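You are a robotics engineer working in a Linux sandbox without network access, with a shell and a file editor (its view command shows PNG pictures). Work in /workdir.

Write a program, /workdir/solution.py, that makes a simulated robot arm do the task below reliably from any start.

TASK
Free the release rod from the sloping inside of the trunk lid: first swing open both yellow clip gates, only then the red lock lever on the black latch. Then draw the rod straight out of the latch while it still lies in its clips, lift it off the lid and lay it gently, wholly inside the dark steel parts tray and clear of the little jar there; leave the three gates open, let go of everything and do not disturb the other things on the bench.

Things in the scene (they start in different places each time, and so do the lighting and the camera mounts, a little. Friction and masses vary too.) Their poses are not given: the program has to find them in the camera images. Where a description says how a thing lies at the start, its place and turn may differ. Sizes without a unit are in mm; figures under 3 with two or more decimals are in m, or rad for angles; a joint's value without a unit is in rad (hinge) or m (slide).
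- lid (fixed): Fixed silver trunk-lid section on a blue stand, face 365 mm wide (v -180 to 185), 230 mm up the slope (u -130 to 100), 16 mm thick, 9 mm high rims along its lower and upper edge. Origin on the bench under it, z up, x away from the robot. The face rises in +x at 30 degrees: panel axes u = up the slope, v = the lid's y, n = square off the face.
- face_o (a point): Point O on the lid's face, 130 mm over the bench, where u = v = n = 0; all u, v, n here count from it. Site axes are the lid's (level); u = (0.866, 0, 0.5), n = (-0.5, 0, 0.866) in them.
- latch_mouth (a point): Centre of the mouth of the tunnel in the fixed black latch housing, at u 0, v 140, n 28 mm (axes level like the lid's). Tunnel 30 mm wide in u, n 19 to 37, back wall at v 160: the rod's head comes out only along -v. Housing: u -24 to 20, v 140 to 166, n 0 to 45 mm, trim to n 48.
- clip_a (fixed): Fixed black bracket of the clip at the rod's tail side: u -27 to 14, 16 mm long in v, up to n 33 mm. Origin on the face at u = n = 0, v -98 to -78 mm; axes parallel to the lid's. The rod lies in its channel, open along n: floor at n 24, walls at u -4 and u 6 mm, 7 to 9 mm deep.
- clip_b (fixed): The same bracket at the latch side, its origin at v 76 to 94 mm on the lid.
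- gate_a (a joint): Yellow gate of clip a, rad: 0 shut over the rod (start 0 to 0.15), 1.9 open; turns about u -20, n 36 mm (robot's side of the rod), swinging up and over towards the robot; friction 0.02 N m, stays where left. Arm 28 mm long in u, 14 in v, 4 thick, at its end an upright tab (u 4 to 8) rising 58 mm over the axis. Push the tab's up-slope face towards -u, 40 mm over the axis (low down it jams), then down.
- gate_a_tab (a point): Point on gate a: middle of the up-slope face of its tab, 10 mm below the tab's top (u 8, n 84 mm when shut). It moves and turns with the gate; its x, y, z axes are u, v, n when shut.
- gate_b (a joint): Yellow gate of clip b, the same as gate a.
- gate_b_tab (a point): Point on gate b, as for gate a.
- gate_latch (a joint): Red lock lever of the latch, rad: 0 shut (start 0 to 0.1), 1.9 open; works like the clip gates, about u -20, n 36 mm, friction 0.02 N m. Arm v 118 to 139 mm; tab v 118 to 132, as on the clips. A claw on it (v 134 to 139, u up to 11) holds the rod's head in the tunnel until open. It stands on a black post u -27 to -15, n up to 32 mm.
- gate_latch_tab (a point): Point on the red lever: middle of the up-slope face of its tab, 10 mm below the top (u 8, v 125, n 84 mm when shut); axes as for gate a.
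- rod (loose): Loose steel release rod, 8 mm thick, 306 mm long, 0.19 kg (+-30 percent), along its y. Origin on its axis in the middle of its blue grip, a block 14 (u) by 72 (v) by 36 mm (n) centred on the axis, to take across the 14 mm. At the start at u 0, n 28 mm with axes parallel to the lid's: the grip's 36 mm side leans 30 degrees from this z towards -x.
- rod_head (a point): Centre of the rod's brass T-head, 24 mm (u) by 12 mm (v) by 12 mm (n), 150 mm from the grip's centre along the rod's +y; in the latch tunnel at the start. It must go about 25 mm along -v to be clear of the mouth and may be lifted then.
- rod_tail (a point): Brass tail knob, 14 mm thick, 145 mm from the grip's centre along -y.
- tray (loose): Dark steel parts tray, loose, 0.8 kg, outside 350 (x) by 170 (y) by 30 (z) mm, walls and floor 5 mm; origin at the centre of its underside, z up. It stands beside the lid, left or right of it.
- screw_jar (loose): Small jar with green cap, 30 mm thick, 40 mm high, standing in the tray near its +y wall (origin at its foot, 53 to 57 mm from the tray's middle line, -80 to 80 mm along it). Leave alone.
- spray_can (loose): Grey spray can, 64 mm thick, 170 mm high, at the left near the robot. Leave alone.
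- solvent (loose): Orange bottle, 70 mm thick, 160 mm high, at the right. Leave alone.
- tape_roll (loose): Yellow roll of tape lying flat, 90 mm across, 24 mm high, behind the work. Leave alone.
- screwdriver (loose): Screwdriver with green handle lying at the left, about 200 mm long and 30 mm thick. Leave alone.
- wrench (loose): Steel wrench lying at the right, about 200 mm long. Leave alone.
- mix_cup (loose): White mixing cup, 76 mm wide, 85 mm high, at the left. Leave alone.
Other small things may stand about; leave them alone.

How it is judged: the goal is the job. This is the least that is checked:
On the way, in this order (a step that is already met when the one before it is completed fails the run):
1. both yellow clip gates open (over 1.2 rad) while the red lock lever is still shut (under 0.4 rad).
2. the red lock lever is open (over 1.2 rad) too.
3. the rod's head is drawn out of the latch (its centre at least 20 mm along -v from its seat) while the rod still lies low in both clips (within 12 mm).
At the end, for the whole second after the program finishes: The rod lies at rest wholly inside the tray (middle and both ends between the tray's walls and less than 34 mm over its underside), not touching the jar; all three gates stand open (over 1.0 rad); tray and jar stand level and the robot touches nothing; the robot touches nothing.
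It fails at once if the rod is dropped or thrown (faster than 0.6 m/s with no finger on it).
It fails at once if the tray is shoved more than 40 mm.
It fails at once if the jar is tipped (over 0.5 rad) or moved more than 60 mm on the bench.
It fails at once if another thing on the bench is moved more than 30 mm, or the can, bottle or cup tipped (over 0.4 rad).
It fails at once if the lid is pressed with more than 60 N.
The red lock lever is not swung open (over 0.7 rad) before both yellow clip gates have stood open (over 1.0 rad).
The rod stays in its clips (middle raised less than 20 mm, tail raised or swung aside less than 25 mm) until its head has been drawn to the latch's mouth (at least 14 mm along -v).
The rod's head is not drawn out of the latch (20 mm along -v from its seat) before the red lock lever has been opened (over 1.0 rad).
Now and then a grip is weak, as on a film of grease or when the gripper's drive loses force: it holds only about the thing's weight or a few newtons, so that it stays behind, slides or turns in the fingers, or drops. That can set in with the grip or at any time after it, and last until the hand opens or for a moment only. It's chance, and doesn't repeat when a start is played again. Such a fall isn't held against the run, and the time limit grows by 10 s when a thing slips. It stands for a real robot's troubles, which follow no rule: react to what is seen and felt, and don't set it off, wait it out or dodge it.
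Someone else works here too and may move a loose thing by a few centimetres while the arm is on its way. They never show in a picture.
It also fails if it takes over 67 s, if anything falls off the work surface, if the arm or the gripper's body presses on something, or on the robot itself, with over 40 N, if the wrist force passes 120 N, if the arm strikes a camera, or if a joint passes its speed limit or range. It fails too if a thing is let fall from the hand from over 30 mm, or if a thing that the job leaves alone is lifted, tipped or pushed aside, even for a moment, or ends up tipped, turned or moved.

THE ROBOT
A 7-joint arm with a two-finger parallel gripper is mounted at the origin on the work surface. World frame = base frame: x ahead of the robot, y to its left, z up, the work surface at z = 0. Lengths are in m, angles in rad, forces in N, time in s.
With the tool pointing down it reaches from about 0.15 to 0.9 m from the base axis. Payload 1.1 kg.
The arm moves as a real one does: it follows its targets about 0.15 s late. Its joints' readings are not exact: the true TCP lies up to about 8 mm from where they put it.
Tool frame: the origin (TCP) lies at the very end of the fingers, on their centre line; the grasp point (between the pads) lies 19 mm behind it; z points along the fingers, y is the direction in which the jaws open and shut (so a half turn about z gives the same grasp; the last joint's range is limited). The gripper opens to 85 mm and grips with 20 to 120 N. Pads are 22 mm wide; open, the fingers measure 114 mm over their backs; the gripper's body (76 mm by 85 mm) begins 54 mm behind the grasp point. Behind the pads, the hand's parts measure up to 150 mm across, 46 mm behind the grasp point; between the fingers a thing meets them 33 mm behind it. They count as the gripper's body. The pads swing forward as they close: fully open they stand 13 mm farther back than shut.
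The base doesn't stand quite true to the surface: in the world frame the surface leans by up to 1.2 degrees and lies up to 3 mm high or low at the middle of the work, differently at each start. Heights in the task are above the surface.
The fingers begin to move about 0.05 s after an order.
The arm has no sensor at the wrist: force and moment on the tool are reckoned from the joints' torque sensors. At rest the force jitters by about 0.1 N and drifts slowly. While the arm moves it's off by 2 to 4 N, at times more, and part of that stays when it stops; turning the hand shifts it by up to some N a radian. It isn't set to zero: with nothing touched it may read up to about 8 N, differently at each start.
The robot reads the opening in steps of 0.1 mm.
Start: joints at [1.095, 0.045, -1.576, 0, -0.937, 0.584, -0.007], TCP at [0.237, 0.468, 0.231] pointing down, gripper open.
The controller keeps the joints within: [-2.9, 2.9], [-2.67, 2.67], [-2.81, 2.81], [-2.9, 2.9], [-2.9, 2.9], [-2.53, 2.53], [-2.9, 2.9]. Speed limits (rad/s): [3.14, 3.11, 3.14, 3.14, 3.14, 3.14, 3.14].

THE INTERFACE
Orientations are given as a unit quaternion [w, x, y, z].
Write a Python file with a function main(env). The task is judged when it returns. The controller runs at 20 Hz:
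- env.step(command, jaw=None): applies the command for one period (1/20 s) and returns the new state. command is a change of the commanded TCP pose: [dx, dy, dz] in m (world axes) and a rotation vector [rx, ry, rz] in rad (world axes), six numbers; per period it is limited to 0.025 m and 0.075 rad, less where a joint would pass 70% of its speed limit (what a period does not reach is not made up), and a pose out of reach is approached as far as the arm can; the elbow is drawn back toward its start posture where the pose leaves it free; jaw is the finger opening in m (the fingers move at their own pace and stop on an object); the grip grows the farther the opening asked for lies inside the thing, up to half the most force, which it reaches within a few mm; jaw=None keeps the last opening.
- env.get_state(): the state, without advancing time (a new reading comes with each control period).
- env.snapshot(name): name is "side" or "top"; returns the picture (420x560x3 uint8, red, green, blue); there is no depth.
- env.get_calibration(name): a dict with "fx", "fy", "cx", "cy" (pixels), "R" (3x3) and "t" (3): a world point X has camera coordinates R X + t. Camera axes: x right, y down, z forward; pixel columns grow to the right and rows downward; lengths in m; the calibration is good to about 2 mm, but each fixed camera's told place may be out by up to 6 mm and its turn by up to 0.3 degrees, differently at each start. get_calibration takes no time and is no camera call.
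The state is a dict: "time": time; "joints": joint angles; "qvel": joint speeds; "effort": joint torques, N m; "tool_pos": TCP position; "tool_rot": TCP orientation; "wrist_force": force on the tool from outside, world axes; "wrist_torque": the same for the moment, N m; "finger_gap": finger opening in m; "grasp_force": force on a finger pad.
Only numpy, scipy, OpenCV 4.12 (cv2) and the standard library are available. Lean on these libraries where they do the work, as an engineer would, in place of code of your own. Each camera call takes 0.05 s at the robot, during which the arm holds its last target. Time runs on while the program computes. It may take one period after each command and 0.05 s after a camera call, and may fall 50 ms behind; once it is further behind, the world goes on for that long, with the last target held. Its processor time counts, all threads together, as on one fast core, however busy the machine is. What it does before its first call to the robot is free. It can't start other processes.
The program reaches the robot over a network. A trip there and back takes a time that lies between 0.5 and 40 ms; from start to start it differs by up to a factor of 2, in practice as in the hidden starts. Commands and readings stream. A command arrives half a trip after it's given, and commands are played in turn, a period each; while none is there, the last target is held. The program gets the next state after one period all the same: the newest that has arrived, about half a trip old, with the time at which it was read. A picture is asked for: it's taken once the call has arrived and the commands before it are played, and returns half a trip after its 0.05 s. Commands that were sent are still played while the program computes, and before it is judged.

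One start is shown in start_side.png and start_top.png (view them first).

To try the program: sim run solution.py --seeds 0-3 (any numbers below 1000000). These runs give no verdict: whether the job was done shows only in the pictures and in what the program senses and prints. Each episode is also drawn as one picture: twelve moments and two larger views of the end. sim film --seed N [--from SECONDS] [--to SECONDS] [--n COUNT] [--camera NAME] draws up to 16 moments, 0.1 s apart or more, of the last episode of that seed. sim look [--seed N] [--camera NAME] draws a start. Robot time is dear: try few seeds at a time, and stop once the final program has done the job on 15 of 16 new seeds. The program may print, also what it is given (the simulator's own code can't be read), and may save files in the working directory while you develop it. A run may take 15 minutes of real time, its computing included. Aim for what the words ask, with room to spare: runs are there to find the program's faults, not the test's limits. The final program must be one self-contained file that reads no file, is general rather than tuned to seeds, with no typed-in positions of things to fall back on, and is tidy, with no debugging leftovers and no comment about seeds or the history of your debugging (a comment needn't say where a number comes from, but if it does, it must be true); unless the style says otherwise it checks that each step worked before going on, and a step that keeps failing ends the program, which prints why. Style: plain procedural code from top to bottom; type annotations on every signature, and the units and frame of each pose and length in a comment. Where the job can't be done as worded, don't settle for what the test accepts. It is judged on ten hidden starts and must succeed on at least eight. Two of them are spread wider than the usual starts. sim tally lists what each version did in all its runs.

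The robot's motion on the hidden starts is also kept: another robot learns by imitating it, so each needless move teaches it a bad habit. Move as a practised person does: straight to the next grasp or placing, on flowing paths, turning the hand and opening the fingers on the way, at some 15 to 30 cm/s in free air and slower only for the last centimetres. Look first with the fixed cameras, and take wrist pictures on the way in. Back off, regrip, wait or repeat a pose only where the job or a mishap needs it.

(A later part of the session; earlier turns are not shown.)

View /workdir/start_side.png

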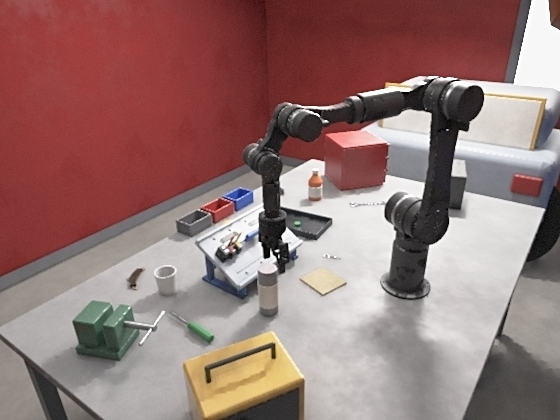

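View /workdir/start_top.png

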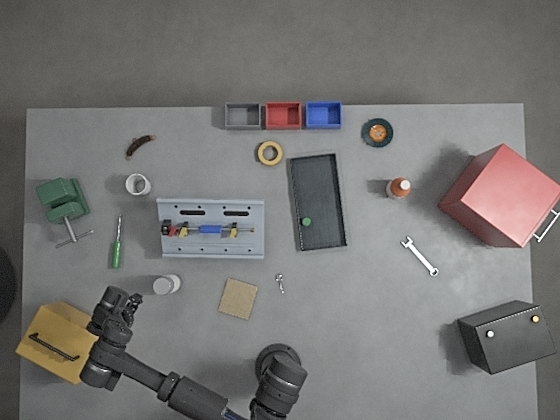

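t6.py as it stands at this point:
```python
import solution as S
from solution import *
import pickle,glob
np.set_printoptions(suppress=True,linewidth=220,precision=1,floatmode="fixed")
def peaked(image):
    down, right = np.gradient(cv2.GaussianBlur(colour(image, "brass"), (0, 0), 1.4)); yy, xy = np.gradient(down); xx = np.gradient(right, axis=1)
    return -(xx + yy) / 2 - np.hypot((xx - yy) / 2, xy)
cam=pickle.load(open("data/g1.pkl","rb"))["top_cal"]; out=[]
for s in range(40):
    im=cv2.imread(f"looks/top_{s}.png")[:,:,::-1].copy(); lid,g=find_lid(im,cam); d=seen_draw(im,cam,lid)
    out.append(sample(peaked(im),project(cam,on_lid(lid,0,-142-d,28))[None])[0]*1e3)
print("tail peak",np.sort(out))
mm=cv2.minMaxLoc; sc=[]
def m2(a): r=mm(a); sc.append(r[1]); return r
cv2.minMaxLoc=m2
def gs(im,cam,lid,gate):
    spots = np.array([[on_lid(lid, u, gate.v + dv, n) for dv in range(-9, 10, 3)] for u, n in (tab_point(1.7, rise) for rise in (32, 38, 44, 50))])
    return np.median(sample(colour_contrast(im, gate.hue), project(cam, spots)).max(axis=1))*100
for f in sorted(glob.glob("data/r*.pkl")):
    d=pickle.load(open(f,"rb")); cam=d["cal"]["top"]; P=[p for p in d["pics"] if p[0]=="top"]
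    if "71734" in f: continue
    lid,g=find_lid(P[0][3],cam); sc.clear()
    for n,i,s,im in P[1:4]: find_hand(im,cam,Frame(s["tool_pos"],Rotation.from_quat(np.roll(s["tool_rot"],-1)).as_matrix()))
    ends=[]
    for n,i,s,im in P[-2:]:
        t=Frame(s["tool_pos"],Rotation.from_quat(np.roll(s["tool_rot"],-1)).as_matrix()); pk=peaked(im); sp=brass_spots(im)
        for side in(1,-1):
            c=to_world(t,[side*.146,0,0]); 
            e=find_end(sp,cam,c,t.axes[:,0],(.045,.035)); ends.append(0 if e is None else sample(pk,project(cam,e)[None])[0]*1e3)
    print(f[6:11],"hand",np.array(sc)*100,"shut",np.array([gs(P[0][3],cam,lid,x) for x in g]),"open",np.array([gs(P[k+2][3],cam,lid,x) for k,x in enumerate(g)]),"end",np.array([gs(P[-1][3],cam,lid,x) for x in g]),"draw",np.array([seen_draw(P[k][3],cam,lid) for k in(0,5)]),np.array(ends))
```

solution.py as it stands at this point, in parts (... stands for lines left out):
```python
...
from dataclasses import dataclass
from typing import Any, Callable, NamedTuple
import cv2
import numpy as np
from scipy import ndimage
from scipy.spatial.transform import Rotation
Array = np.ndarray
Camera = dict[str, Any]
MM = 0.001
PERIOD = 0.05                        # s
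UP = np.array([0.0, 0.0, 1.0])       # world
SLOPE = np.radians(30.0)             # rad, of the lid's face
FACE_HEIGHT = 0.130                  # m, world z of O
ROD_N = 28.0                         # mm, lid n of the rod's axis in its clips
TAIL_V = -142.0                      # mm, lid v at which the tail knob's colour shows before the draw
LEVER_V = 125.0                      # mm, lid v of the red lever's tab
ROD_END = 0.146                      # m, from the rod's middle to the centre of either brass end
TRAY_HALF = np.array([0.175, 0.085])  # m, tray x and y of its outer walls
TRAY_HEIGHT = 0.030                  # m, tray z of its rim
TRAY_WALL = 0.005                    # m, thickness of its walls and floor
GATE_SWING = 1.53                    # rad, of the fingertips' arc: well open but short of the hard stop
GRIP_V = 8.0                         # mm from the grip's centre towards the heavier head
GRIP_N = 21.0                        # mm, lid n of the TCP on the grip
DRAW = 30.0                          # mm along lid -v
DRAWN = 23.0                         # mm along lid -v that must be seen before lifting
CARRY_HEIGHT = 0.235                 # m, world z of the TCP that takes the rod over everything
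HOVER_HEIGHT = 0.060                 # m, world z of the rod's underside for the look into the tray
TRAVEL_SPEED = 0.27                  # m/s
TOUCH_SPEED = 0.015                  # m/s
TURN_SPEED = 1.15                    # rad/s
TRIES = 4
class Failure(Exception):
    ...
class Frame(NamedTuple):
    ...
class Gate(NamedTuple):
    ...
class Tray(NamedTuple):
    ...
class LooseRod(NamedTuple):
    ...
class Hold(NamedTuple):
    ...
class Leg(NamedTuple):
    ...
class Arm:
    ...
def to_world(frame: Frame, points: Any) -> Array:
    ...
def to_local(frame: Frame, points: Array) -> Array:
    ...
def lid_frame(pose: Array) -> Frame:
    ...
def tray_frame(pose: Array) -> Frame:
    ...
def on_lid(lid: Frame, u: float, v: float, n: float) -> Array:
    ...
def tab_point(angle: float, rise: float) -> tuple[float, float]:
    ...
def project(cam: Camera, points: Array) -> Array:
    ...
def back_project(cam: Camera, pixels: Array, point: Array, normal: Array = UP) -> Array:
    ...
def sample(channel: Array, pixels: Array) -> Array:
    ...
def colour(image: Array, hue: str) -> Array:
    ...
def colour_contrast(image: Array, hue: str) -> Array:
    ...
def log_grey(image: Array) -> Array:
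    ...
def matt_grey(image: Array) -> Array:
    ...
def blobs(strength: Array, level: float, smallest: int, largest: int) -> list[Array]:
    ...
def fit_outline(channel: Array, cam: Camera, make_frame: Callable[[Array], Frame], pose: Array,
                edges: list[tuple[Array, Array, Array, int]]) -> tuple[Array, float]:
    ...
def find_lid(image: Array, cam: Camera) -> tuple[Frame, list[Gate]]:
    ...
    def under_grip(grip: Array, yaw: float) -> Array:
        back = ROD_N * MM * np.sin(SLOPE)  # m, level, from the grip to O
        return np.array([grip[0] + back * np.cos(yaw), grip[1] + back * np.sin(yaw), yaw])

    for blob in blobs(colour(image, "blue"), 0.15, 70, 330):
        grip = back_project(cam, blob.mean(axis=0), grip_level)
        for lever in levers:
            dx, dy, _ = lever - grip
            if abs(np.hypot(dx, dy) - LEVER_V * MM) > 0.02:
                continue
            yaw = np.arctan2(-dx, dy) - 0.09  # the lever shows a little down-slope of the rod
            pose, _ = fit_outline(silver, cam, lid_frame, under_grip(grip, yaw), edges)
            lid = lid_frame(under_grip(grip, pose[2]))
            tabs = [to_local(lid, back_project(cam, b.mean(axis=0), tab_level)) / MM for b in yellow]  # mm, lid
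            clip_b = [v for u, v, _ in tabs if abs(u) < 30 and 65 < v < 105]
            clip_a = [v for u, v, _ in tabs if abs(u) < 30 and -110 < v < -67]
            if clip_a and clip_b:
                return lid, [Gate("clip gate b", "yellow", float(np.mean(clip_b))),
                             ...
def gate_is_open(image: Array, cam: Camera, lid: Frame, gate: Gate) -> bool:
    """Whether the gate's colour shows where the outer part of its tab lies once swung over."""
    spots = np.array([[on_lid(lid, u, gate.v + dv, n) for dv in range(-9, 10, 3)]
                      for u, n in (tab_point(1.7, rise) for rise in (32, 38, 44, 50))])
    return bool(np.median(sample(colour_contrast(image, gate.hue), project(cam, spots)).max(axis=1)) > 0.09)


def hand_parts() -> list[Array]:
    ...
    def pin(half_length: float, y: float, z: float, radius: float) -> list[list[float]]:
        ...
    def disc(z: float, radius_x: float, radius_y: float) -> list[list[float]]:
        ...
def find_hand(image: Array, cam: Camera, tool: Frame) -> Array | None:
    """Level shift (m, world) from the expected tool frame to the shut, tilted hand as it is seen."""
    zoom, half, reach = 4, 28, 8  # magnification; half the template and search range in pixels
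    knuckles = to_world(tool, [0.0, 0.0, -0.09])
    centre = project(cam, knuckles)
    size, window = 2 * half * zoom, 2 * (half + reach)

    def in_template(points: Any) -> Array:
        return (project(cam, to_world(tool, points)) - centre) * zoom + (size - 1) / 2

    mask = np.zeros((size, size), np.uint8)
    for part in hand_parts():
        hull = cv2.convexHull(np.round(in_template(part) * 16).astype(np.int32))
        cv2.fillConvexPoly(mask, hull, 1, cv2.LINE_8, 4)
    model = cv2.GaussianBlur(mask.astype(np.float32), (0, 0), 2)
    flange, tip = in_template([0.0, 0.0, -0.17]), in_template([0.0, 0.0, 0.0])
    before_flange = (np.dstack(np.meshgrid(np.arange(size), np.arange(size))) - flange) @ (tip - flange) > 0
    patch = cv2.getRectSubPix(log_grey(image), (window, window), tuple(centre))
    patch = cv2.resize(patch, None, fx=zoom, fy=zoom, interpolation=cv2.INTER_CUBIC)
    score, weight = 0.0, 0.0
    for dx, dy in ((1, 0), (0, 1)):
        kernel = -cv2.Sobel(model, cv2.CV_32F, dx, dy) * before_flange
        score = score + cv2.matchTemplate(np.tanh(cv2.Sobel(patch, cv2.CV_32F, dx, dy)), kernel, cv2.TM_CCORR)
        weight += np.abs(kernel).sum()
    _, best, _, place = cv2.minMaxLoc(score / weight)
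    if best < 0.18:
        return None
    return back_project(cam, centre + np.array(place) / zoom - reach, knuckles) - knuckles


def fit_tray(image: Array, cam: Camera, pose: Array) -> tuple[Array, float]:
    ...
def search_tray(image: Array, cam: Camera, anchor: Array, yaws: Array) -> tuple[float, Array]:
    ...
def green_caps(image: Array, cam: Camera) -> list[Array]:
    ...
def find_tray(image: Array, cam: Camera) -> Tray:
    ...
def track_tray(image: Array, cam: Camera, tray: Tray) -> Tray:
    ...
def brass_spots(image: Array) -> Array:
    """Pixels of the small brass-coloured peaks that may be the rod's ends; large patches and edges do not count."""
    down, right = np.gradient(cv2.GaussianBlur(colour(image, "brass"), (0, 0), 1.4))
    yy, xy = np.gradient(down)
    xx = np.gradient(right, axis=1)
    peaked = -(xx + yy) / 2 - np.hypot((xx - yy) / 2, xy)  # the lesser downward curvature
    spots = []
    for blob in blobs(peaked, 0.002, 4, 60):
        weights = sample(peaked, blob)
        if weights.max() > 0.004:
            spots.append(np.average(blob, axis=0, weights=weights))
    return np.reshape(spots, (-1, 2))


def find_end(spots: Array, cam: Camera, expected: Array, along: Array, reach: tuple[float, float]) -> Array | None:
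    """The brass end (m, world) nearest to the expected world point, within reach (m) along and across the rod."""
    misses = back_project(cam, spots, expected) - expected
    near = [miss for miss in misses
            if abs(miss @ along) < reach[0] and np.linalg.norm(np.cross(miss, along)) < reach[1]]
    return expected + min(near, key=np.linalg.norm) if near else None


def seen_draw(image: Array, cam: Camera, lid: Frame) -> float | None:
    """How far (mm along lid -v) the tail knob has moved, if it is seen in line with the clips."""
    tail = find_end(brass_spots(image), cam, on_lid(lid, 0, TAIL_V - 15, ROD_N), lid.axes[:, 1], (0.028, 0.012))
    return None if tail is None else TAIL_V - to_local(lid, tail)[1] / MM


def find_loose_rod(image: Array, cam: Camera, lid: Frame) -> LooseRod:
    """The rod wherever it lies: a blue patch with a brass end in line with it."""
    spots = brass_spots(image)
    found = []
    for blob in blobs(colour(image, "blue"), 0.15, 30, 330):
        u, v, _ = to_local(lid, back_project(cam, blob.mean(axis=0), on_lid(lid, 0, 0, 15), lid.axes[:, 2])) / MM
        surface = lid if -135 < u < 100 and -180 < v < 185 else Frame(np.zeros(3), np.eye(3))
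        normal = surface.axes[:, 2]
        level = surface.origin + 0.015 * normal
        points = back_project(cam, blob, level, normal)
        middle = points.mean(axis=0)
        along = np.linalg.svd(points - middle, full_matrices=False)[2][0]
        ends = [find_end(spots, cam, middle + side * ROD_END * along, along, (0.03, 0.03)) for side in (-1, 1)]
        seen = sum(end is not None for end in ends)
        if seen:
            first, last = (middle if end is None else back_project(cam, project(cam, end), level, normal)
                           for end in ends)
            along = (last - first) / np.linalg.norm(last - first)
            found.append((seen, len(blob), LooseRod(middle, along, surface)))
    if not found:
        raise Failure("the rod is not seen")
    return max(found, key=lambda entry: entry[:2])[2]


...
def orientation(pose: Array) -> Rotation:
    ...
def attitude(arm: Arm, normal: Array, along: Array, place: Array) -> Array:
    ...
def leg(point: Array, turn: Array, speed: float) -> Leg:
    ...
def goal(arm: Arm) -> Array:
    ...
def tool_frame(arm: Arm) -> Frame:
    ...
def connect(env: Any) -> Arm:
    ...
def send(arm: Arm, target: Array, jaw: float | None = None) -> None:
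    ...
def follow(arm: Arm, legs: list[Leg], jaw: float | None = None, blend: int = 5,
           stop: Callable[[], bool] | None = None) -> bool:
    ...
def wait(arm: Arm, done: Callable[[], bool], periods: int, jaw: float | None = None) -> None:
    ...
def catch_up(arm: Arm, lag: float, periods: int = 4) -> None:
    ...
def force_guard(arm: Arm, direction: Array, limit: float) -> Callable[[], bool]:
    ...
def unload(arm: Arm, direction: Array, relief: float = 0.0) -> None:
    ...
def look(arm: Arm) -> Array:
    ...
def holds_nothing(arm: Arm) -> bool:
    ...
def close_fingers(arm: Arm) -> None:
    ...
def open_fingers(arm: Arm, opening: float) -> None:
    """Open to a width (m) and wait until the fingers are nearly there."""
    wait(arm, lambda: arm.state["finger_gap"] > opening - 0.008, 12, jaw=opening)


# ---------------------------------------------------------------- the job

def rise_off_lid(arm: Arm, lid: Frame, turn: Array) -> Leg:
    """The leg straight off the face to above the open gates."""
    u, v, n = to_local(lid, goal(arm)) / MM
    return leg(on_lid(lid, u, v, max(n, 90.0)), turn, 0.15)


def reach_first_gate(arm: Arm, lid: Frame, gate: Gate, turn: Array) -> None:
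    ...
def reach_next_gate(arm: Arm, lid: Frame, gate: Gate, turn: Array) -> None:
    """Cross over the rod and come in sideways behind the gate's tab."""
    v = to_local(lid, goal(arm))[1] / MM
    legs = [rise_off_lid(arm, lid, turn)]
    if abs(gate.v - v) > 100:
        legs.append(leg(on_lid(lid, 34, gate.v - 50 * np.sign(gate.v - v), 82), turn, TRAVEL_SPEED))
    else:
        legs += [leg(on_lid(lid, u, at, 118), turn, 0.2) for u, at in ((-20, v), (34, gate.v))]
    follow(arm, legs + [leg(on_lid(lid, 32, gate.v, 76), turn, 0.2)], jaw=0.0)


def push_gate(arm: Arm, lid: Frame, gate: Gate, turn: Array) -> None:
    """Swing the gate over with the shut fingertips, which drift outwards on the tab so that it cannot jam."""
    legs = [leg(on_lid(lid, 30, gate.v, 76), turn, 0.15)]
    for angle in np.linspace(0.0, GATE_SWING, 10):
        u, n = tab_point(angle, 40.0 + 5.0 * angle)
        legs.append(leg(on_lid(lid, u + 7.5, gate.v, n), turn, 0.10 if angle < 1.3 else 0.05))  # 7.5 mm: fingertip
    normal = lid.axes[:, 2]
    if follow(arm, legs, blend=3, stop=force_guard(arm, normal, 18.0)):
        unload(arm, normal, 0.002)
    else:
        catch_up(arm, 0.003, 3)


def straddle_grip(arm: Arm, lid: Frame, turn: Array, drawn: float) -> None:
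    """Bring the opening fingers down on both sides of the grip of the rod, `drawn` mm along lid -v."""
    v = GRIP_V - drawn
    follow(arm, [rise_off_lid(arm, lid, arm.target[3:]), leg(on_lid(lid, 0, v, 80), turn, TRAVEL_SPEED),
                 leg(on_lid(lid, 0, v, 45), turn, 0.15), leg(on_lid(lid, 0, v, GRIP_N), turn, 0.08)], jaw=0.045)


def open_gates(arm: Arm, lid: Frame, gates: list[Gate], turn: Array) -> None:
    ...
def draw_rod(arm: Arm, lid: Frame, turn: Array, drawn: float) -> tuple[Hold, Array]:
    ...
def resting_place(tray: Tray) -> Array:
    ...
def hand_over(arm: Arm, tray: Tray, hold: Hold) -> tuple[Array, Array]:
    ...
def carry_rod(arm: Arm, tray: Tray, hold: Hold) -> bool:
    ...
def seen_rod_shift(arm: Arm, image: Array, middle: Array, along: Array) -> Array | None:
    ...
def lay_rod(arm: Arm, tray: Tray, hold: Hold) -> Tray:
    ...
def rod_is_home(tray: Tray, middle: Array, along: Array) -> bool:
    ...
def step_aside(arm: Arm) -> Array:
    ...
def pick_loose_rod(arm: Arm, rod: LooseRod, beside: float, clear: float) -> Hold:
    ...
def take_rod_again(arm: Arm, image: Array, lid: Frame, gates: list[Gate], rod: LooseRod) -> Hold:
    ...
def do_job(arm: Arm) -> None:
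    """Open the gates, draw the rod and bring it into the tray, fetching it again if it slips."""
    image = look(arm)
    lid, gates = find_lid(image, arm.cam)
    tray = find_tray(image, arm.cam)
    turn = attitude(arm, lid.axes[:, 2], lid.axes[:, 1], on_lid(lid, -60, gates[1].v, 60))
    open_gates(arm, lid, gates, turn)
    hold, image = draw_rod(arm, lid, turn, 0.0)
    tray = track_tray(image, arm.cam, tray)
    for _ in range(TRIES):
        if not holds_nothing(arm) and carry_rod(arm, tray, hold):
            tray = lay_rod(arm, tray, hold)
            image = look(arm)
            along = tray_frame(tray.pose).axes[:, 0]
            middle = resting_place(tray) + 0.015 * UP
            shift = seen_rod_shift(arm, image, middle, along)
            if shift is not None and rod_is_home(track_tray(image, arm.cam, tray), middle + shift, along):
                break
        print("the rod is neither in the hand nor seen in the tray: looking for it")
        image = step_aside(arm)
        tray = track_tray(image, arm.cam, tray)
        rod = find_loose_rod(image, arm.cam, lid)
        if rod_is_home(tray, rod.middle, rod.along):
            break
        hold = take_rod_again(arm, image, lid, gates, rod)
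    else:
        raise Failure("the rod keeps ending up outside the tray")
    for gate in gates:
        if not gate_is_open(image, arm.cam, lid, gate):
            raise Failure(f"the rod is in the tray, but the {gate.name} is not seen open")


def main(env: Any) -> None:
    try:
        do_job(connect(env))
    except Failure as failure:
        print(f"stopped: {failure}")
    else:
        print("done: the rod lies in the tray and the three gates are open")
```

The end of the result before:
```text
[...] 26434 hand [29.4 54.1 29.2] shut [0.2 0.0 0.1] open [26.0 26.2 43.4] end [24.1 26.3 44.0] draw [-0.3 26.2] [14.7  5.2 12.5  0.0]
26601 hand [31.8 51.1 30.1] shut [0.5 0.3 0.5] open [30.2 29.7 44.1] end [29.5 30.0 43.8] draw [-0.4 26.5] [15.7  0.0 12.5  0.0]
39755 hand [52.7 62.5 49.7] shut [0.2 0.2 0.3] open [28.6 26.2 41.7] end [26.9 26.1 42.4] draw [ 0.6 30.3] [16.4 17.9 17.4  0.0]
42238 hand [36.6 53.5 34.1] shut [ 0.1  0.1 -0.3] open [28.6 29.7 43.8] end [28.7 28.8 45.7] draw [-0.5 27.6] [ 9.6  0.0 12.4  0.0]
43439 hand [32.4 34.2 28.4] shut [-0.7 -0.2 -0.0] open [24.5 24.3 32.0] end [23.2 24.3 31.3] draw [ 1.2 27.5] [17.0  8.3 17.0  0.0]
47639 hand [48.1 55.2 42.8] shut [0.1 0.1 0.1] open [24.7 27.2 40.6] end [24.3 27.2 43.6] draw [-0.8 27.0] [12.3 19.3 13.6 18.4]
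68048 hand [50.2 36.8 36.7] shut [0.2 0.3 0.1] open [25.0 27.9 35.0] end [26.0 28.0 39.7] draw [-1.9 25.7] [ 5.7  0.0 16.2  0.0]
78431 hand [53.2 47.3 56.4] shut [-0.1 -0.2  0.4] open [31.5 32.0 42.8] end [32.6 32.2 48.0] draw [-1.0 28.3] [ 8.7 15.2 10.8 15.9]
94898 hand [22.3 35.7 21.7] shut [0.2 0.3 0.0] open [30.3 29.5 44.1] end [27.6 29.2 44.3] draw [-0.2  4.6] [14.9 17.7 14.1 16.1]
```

```bash
cd /workdir; cat > t7.py <<'E'
from solution import *
import pickle,glob,sys
ims=[]
for f in sorted(glob.glob("data/r*.pkl")):
    if len(sys.argv)>1 and f[6:11] not in sys.argv[1:]: continue
    d=pickle.load(open(f,"rb")); cam=d["cal"]["top"]; P=[p for p in d["pics"] if p[0]=="top"]
    for n,i,s,im in P[-2:]:
        x,y=project(cam,s["tool_pos"]).round().astype(int)
        b=cv2.resize(im[y-65:y+65,x-40:x+40],None,fx=3,fy=3,interpolation=cv2.INTER_CUBIC); b=np.clip(b*1.3,0,255).astype(np.uint8)
        for c in brass_spots(im): cv2.circle(b,tuple(((c-[x-40,y-65]+.5)*3).astype(int)),11,(255,0,255),1)
        cv2.putText(b,f[6:11],(5,15),0,.5,(255,255,0)); ims.append(b)
while len(ims)%8: ims.append(ims[0]*0)
cv2.imwrite("v.png",np.vstack([np.hstack(ims[i:i+8]) for i in range(0,len(ims),8)])[:,:,::-1])
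E
python3 t7.py
```

View /workdir/v.png

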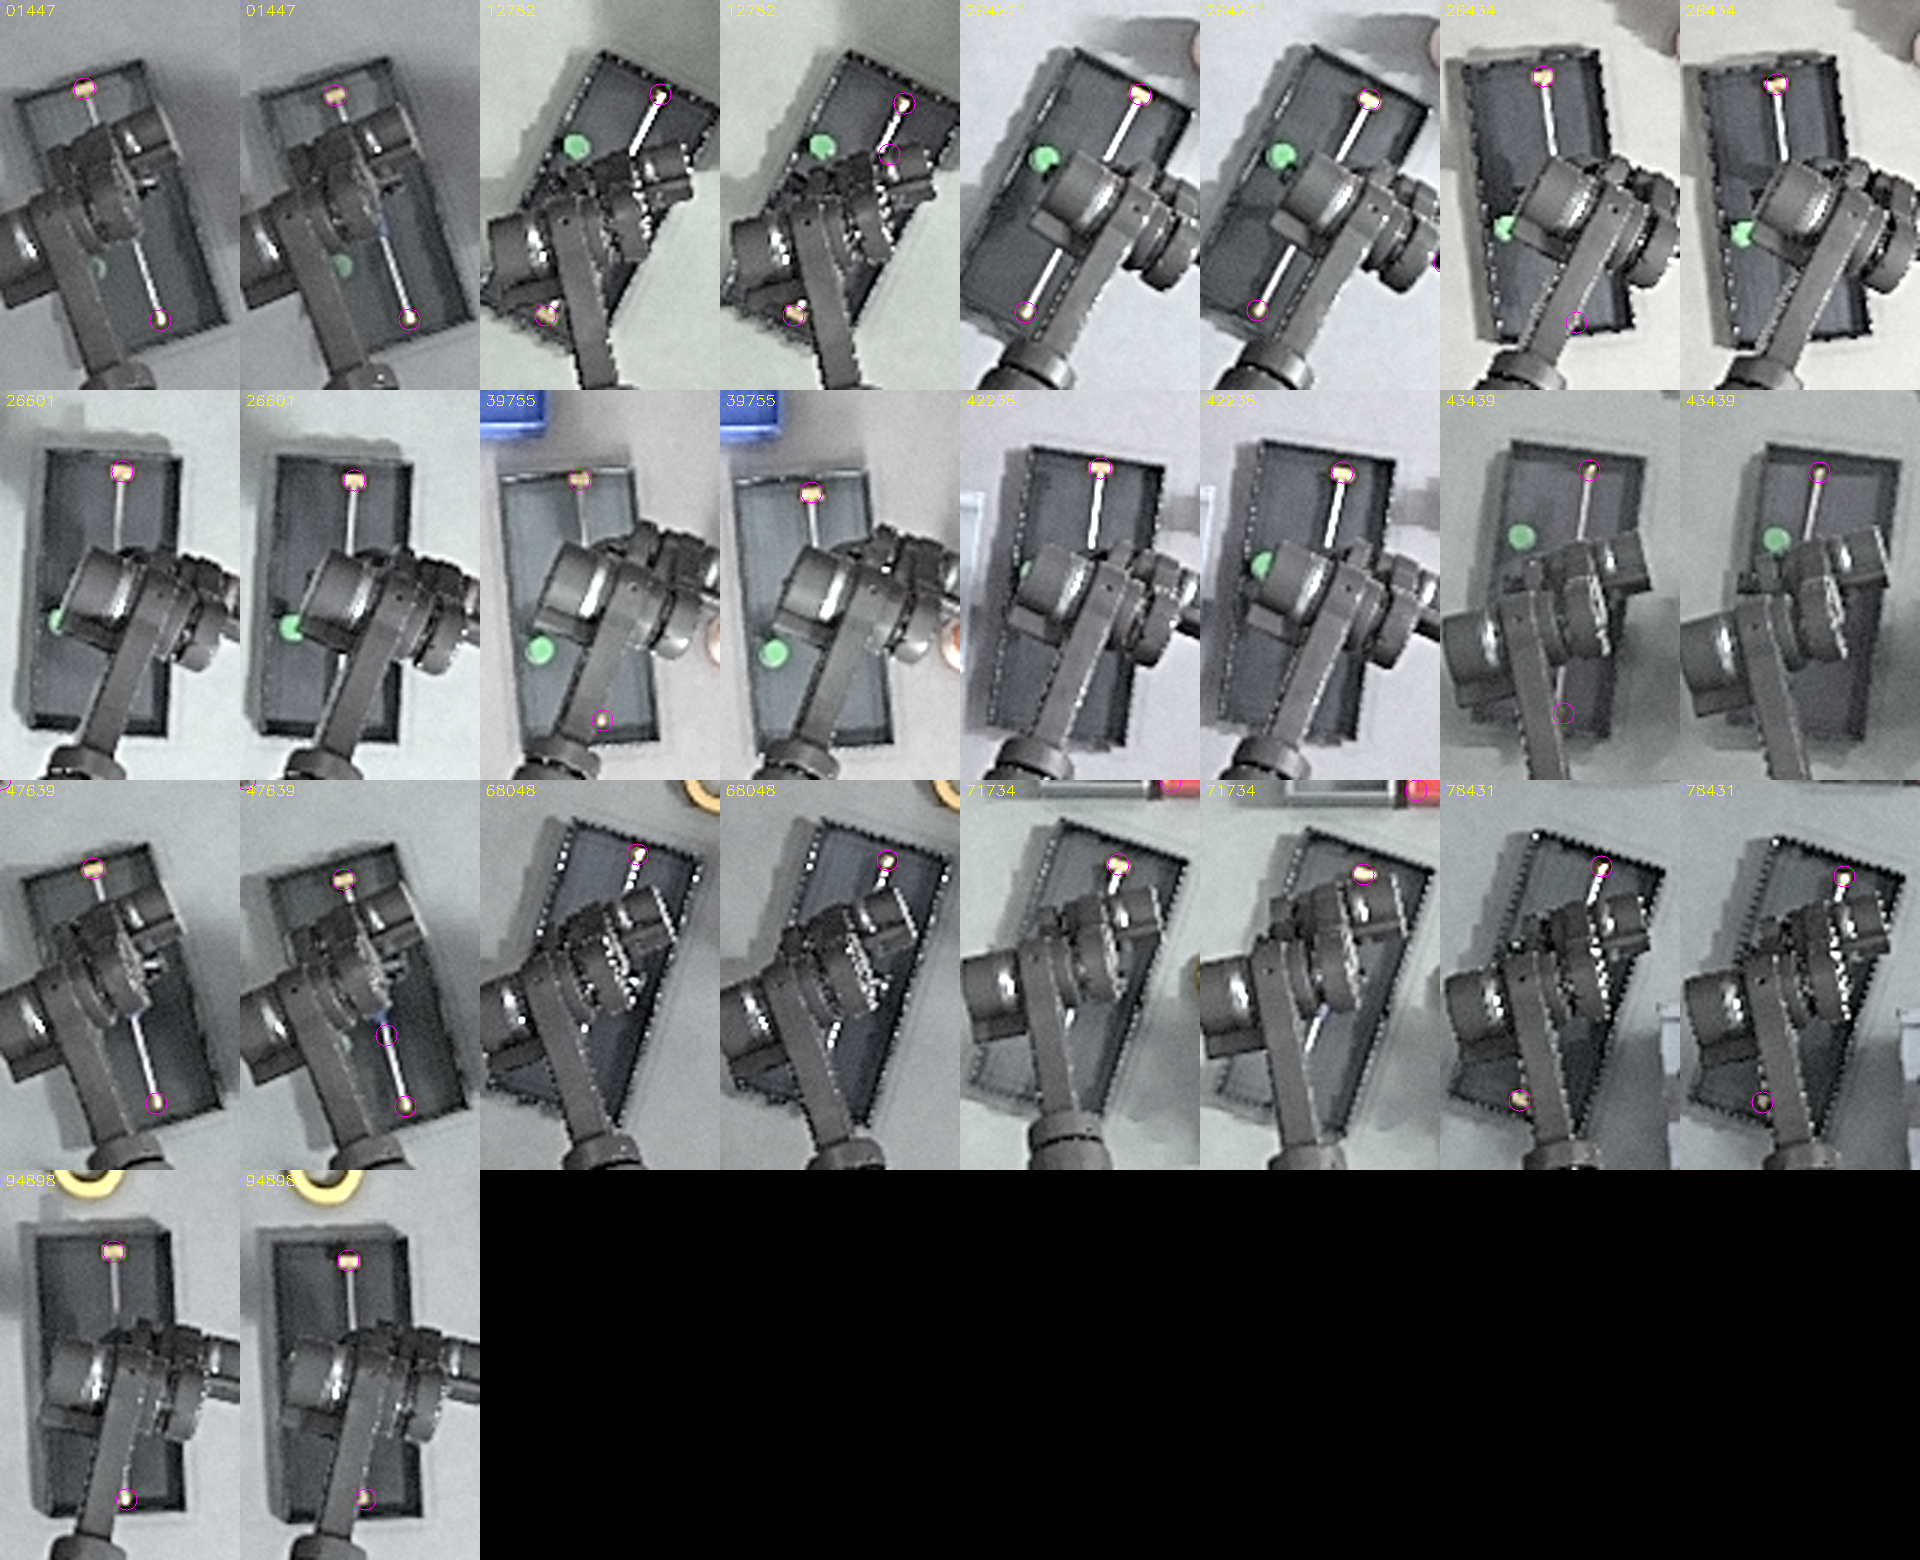

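```bash
cd /workdir; python3 - <<'E'
s=open("solution.py").read()
def rep(a,b):
    global s
    assert s.count(a)==1,a
    s=s.replace(a,b)
rep('''"""Pixels of the small brass-coloured peaks that may be the rod's ends; large patches and edges do not count."""''','''"""Column, row and strength of the small brass-coloured peaks that may be the rod's ends."""''')
rep("# the lesser downward curvature","# the lesser downward curvature: low along an edge")
rep('''spots.append(np.average(blob, axis=0, weights=weights))
    return np.reshape(spots, (-1, 2))''','''spots.append([*np.average(blob, axis=0, weights=weights), weights.sum()])
    return np.reshape(spots, (-1, 3))''')
a=s.index('    """The brass end (m, world) nearest'); b=s.index("def seen_draw")
s=s[:a]+'''    """The likeliest brass end (m, world) within reach (m, along and across the rod) of the expected world point."""
    misses = back_project(cam, spots[:, :2], expected) - expected
    far = np.maximum(np.abs(misses @ along) / reach[0], np.linalg.norm(np.cross(misses, along), axis=1) / reach[1])
    if not np.any(far < 1.0):
        return None
    return expected + misses[np.argmax(spots[:, 2] * np.exp(-far ** 2) * (far < 1.0))]


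'''+s[b:]
rep("if best < 0.18:","if best < 0.14:")
rep(".max(axis=1)) > 0.09)",".max(axis=1)) > 0.12)")
a=s.index("    v = to_local(lid, goal(arm))[1] / MM\n"); b=s.index("def push_gate")
s=s[:a]+'''    short = gate.v - 50 * np.sign(gate.v * MM - to_local(lid, goal(arm))[1])  # mm, lid v
    follow(arm, [rise_off_lid(arm, lid), leg(on_lid(lid, 34, short, 82), turn, TRAVEL_SPEED),
                 leg(on_lid(lid, 32, gate.v, 76), turn, 0.2)], jaw=0.0)


'''+s[b:]
rep("def rise_off_lid(arm: Arm, lid: Frame, turn: Array)","def rise_off_lid(arm: Arm, lid: Frame)")
rep("max(n, 90.0)), turn, 0.15)","max(n, 90.0)), arm.target[3:], 0.15)")
rep("rise_off_lid(arm, lid, arm.target[3:])","rise_off_lid(arm, lid)")
rep('''def main(env: Any) -> None:
''','''def main(env: Any) -> None:
    """Do the job and say how it ended."""
''')
open("solution.py","w").write(s)
E
python3 t6.py | cut -c1-8,100-
cat > inject.py <<'E'

def _plan(lid):
    return min([((621,-272),"miss",(18,18,.03)),((484,-288),"tray",(30,8,.02)),((689,-114),"",(38,8,.02)),((614,160),"",(66,8,.02))],key=lambda p:np.hypot(*(np.array(p[0])-lid[:2]*1e3)))[1:]
_step=_Env.step
def _st(s,c,jaw=None):
    if not hasattr(s,"k"): s.k=None; s.j=0.0
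    if jaw is not None: s.j=jaw
    a,n,w=_plan(NOTES["lid"])[1]
    if s.k is None and s.log and s.log[-1][2]["grasp_force"]>40: s.k=0
    if s.k is not None:
        s.k+=1
        if s.k==a: print(" INJECT t=%.1f"%s.log[-1][2]["time"],s.log[-1][2]["tool_pos"]/MM)
        if a<=s.k<a+n: return _step(s,c,w)
        if s.k==a+n: return _step(s,c,s.j)
    return _step(s,c,jaw)
_Env.step=_st
_wrap("find_loose_rod",lambda r,i,c,lid: print(" loose",r[0]/MM,r[1]*100,r[2] is lid,to_local(lid,r[0])/MM))
_pg=push_gate; _done=set()
def push_gate(arm,lid,gate,turn):
    if _plan(NOTES["lid"])[0]=="miss" and gate.name!="clip gate b" and gate.name not in _done:
        _done.add(gate.name); print(" SKIP",gate.name); return
    _pg(arm,lid,gate,turn)
_cr=carry_rod
def carry_rod(arm,tray,hold):
    return _cr(arm,Tray(tray.pose+[.03,-.025,.08],tray.jar) if _plan(NOTES["lid"])[0]=="tray" else tray,hold)
_lr=lay_rod
def lay_rod(arm,tray,hold):
    return _lr(arm,Tray(tray.pose+[.03,-.025,.08],tray.jar) if _plan(NOTES["lid"])[0]=="tray" else tray,hold)
E
cat solution.py logwrap.py notes.py inject.py > dev.py; sim run dev.py --seeds 38,36,28,31
```

```text
tail pea1 17.2 17.5 17.6 17.7 17.7 17.8 17.8 18.0 18.2 18.5 18.5 18.7 18.9 19.0 19.0 19.2 19.3 19.3 19.4 20.4 20.4 21.0]
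01447 ha2 27.5] [14.7 15.9 14.2 15.9]
12782 ha2 27.6] [ 2.3 13.0  2.3 12.6]
26429 ha-0.6 28.2] [ 8.9 17.3 11.5 18.6]
26434 ha3 26.2] [14.7  5.2 12.5  0.0]
26601 ha4 26.5] [15.7  0.0 12.5  0.0]
39755 ha6 30.3] [16.4 17.9 17.4  0.0]
42238 ha-0.5 27.6] [ 9.6  0.0 12.4  0.0]
43439 ha 1.2 27.5] [17.0  8.3 17.0  0.0]
47639 ha8 27.0] [12.3 19.3 13.6 18.4]
68048 ha9 25.7] [ 5.7  0.0 16.2  0.0]
78431 ha-1.0 28.3] [ 8.7 15.2 10.8 15.9]
94898 ha2  4.6] [14.9 17.7 14.1 16.1]
seed 38: ran (32.37 s, 0.22 s of it while the program computed)
  peaks (forces smoothed over 0.04 s; joint_speed as a share of its limit): {'wrist_N': 14.94, 'joint_speed': 0.24}
  printed:
    lid [ 605.9 -244.8    2.1]
     hand [-4.0  5.4  0.0] hand [0.8 0.8 0.0] SKIP clip gate a
     hand [ 0.8 -2.4 -0.0] hand [ 0.8  1.6 -0.0] hand [-0.8 -1.6  0.0] SKIP lock lever
     hand [ 0.8 -1.6  0.0] t=18.6 unload [2.9 0.1 1.7] z 150.9 gap 13.1 f 61
     INJECT t=19.4 [ 600.9 -268.3  152.4]
     drawn 31.7
     tray [592.4  68.7   0.5] moved [0.0 0.0 0.0] jar [-44.5  56.0]
     t=20.7 unload [ 0.0  0.0 -1.1] z 231.5 gap 0.0 f 0
    the rod is neither in the hand nor seen in the tray: looking for it
     tray [592.4  68.7   0.5] moved [0.0 0.0 0.0] jar [-44.5  56.0]
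     loose [ 594.9 -278.5  140.3] [ -2.8 100.0   0.5] True [ -5.5 -33.3  15.0]
     drawn 32.3
     t=25.3 unload [2.9 0.1 1.7] z 150.9 gap 13.1 f 61
     drawn 32.6
     t=28.4 rodshift [ 3.3 -2.9  0.0]
     tray [592.4  68.7   0.5] moved [0.0 0.0 0.0] jar [-44.5  56.0]
     t=30.1 unload [0.0 0.0 3.4] z 16.7 gap 12.9 f 67
     t=31.0 rodshift [0.3 0.5 0.0]
     tray [592.4  68.7   0.5] moved [0.0 0.0 0.0] jar [-44.5  56.0]
    done: the rod lies in the tray and the three gates are open
    key 15653
seed 36: ran (26.74 s, 0.27 s of it while the program computed)
  peaks (forces smoothed over 0.04 s; joint_speed as a share of its limit): {'wrist_N': 18.07, 'joint_speed': 0.34}
  printed:
    lid [ 477.8 -305.2   -1.4]
     hand [-8.4  0.7 -0.0] hand [0.8 0.0 0.0] hand [-0.8 -2.4  0.0] t=13.0 unload [ 1.7 -0.0  1.0] z 150.1 gap 13.1 f 63
     drawn 28.9
     tray [520.6  72.4   3.3] moved [0.0 0.0 0.0] jar [-37.3  54.3]
     INJECT t=14.5 [ 469.7 -324.4  159.4]
     t=15.1 unload [ 0.0  0.0 -0.2] z 226.4 gap 0.1 f 0
    the rod is neither in the hand nor seen in the tray: looking for it
     tray [520.6  72.4   3.3] moved [0.0 0.0 0.0] jar [-37.3  54.3]
     loose [ 463.4 -339.1  139.5] [ 3.6 99.9  0.7] True [ -6.9 -34.3  15.0]
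     drawn 32.1
     t=18.9 unload [ 1.4 -0.0  0.8] z 149.9 gap 33.1 f 58
     drawn 32.3
     t=22.3 rodshift [-3.1 -5.5  0.0]
     tray [519.8  72.5   3.6] moved [-30.7  25.1  -4.3] jar [-37.3  54.3]
     t=24.5 unload [0.0 0.0 3.6] z 12.7 gap 32.8 f 62
     t=25.4 rodshift [ 0.3 -3.9  0.0]
     tray [519.8  72.5   3.6] moved [0.0 0.0 0.0] jar [-37.3  54.3]
    done: the rod lies in the tray and the three gates are open
    key 37580
seed 28: ran (31.52 s, 0.25 s of it while the program computed)
  peaks (forces smoothed over 0.04 s; joint_speed as a share of its limit): {'wrist_N': 17.61, 'joint_speed': 0.35}
  printed:
    lid [694.8 -85.4  -8.0]
     hand [-14.2   6.8   0.0] hand [-0.0  2.4  0.0] hand [ 3.3 -3.9 -0.0] t=12.9 unload [ 0.8 -0.1  0.5] z 149.6 gap 13.2 f 59
     drawn 30.3
     tray [562.6 307.4  23.3] moved [0.0 0.0 0.0] jar [20.2 50.5]
     INJECT t=14.8 [671.9 -81.6 216.2]
     t=15.5 unload [ 0.0  0.0 12.4] z 246.3 gap 0.0 f 0
    the rod is neither in the hand nor seen in the tray: looking for it
     tray [562.6 307.4  23.3] moved [0.0 0.0 0.0] jar [20.2 50.5]
     loose [461.5 -22.9  15.0] [-99.3 -11.9   0.0] False [-265.1   29.5   20.3]
     t=23.3 unload [ 0.0  0.0 10.9] z -0.9 gap 60.0 f 7
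     t=24.0 unload [-0.0  0.4  0.0] z 7.3 gap 13.2 f 58
     t=27.7 rodshift [11.5  4.2 -0.0]
     tray [562.6 307.4  23.3] moved [0.0 0.0 0.0] jar [20.2 50.5]
     t=29.3 unload [0.0 0.0 4.0] z 11.3 gap 13.2 f 66
     t=30.1 rodshift [5.9 0.6 0.0]
     tray [562.6 307.4  23.3] moved [0.0 0.0 0.0] jar [20.2 50.5]
    done: the rod lies in the tray and the three gates are open
    key 44755
seed 31: ran (31.27 s, 0.16 s of it while the program computed)
  peaks (forces smoothed over 0.04 s; joint_speed as a share of its limit): {'wrist_N': 12.75, 'joint_speed': 0.26}
  printed:
    lid [623.5 160.0  -0.4]
     hand [ 1.6 -0.7  0.0] hand [-0.0  1.6  0.0] hand [ 0.8 -2.3  0.0] t=11.8 unload [ 2.3 -0.0  1.4] z 150.6 gap 13.1 f 61
     drawn 27.9
     tray [ 654.3 -153.1   -7.3] moved [0.0 0.0 0.0] jar [-78.1  51.7]
     INJECT t=15.1 [ 652.8 -149.7  214.5]
     t=15.7 unload [ 0.0  0.0 25.6] z 86.6 gap 0.1 f 0
    the rod is neither in the hand nor seen in the tray: looking for it
     tray [ 654.3 -153.1   -7.3] moved [0.0 0.0 0.0] jar [-78.1  51.7]
     loose [ 642.0 -131.7   15.0] [-98.6  16.6   0.0] False [ -39.5 -291.5 -110.0]
     t=24.2 unload [ 0.0  0.0 10.2] z 4.4 gap 60.0 f 5
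     t=24.8 unload [0.1 0.4 0.0] z 10.8 gap 34.6 f 61
     t=27.4 rodshift [9.3 0.4 0.0]
     tray [ 654.3 -153.1   -7.3] moved [0.0 0.0 0.0] jar [-78.1  51.7]
     t=29.1 unload [0.0 0.0 3.2] z 9.6 gap 34.6 f 63
     t=29.9 rodshift [-1.2  1.6  0.0]
     tray [ 654.3 -153.1   -7.3] moved [0.0 0.0 0.0] jar [-78.1  51.7]
    done: the rod lies in the tray and the three gates are open
    key 42771
seed 28 drawn, picture: /workdir/pics/film_48_28.png
seed 31 drawn, picture: /workdir/pics/film_48_31.png
seed 36 drawn, picture: /workdir/pics/film_48_36.png
seed 38 drawn, picture: /workdir/pics/film_48_38.png
4 run
```

View /workdir/pics/film_48_28.png

```bash
cd /workdir; awk 'length>120' solution.py; sim run solution.py --seeds 1000-1007
```

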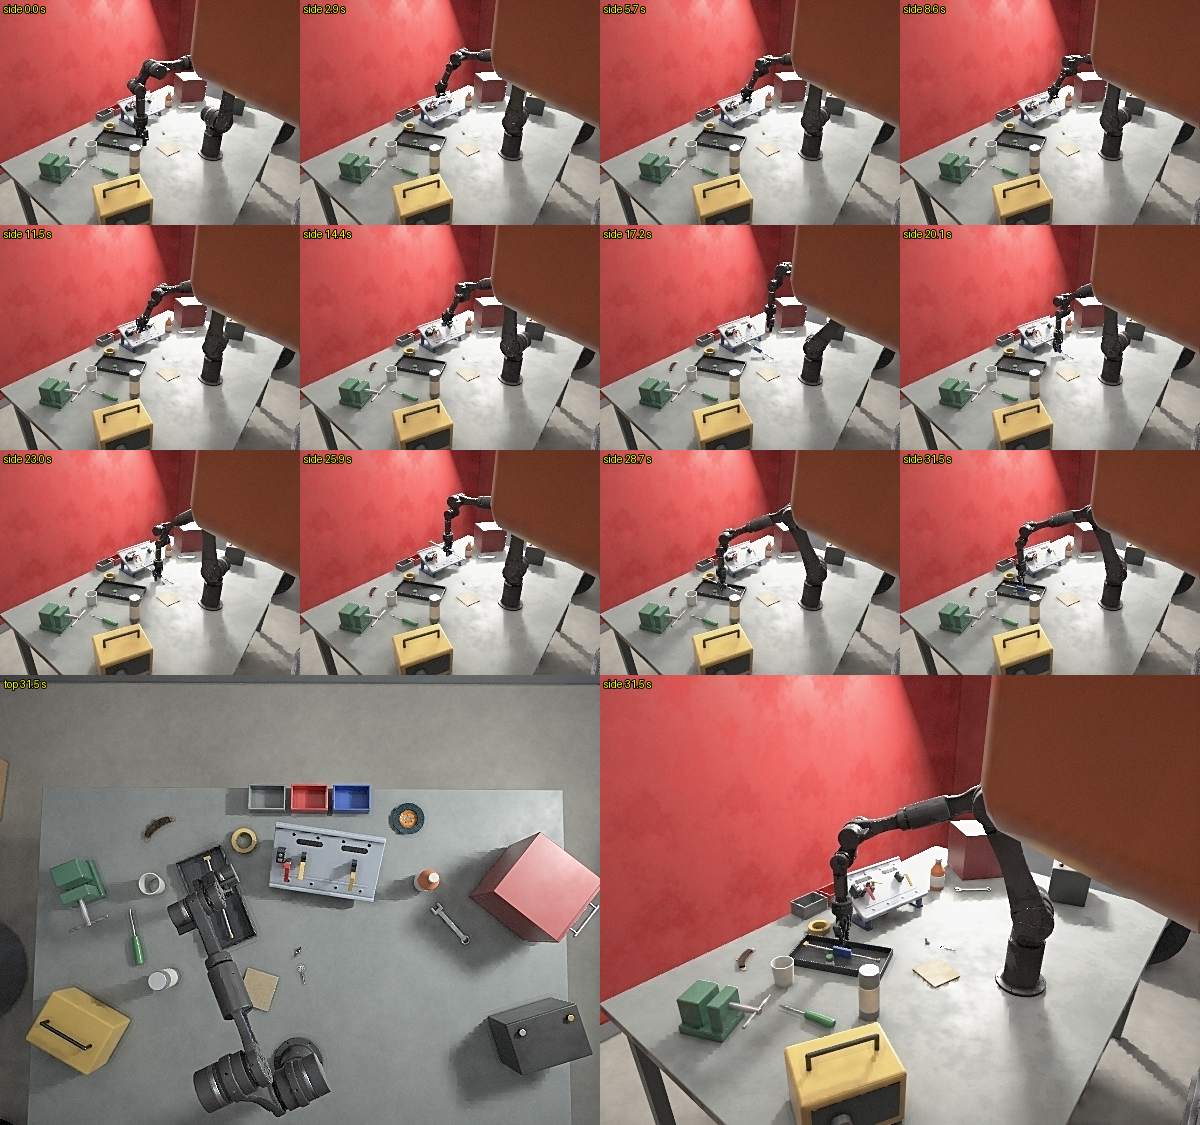

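```text
seed 1000: ran (19.45 s, 0.14 s of it while the program computed)
  peaks (forces smoothed over 0.04 s; joint_speed as a share of its limit): {'wrist_N': 17.25, 'joint_speed': 0.26}
  printed:
    done: the rod lies in the tray and the three gates are open
seed 1001: ran (20.98 s, 0.12 s of it while the program computed)
  peaks (forces smoothed over 0.04 s; joint_speed as a share of its limit): {'wrist_N': 13.24, 'joint_speed': 0.24}
  printed:
    done: the rod lies in the tray and the three gates are open
seed 1002: ran (19.67 s, 0.11 s of it while the program computed)
  peaks (forces smoothed over 0.04 s; joint_speed as a share of its limit): {'wrist_N': 18.76, 'joint_speed': 0.32}
  printed:
    done: the rod lies in the tray and the three gates are open
seed 1003: ran (20.99 s, 0.18 s of it while the program computed)
  peaks (forces smoothed over 0.04 s; joint_speed as a share of its limit): {'wrist_N': 20.9, 'joint_speed': 0.24}
  printed:
    done: the rod lies in the tray and the three gates are open
seed 1004: ran (22.61 s, 0.13 s of it while the program computed)
  peaks (forces smoothed over 0.04 s; joint_speed as a share of its limit): {'wrist_N': 17.17, 'joint_speed': 0.5}
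  printed:
    the rod stayed behind, -1 mm out: gripping again
    done: the rod lies in the tray and the three gates are open
seed 1005: ran (21.02 s, 0.07 s of it while the program computed)
  peaks (forces smoothed over 0.04 s; joint_speed as a share of its limit): {'wrist_N': 18.14, 'joint_speed': 0.26}
  printed:
    done: the rod lies in the tray and the three gates are open
seed 1006: ran (20.16 s, 0.15 s of it while the program computed)
  peaks (forces smoothed over 0.04 s; joint_speed as a share of its limit): {'wrist_N': 18.77, 'joint_speed': 0.25}
  printed:
    done: the rod lies in the tray and the three gates are open
seed 1007: ran (19.49 s, 0.13 s of it while the program computed)
  peaks (forces smoothed over 0.04 s; joint_speed as a share of its limit): {'wrist_N': 15.83, 'joint_speed': 0.33}
  printed:
    done: the rod lies in the tray and the three gates are open
seed 1000 drawn, picture: /workdir/pics/film_56_1000.png
seed 1001 drawn, picture: /workdir/pics/film_56_1001.png
seed 1002 drawn, picture: /workdir/pics/film_56_1002.png
seed 1003 drawn, picture: /workdir/pics/film_56_1003.png
seed 1004 drawn, picture: /workdir/pics/film_56_1004.png
seed 1005 drawn, picture: /workdir/pics/film_56_1005.png
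seed 1006 drawn, picture: /workdir/pics/film_56_1006.png
seed 1007 drawn, picture: /workdir/pics/film_56_1007.png
8 run
```

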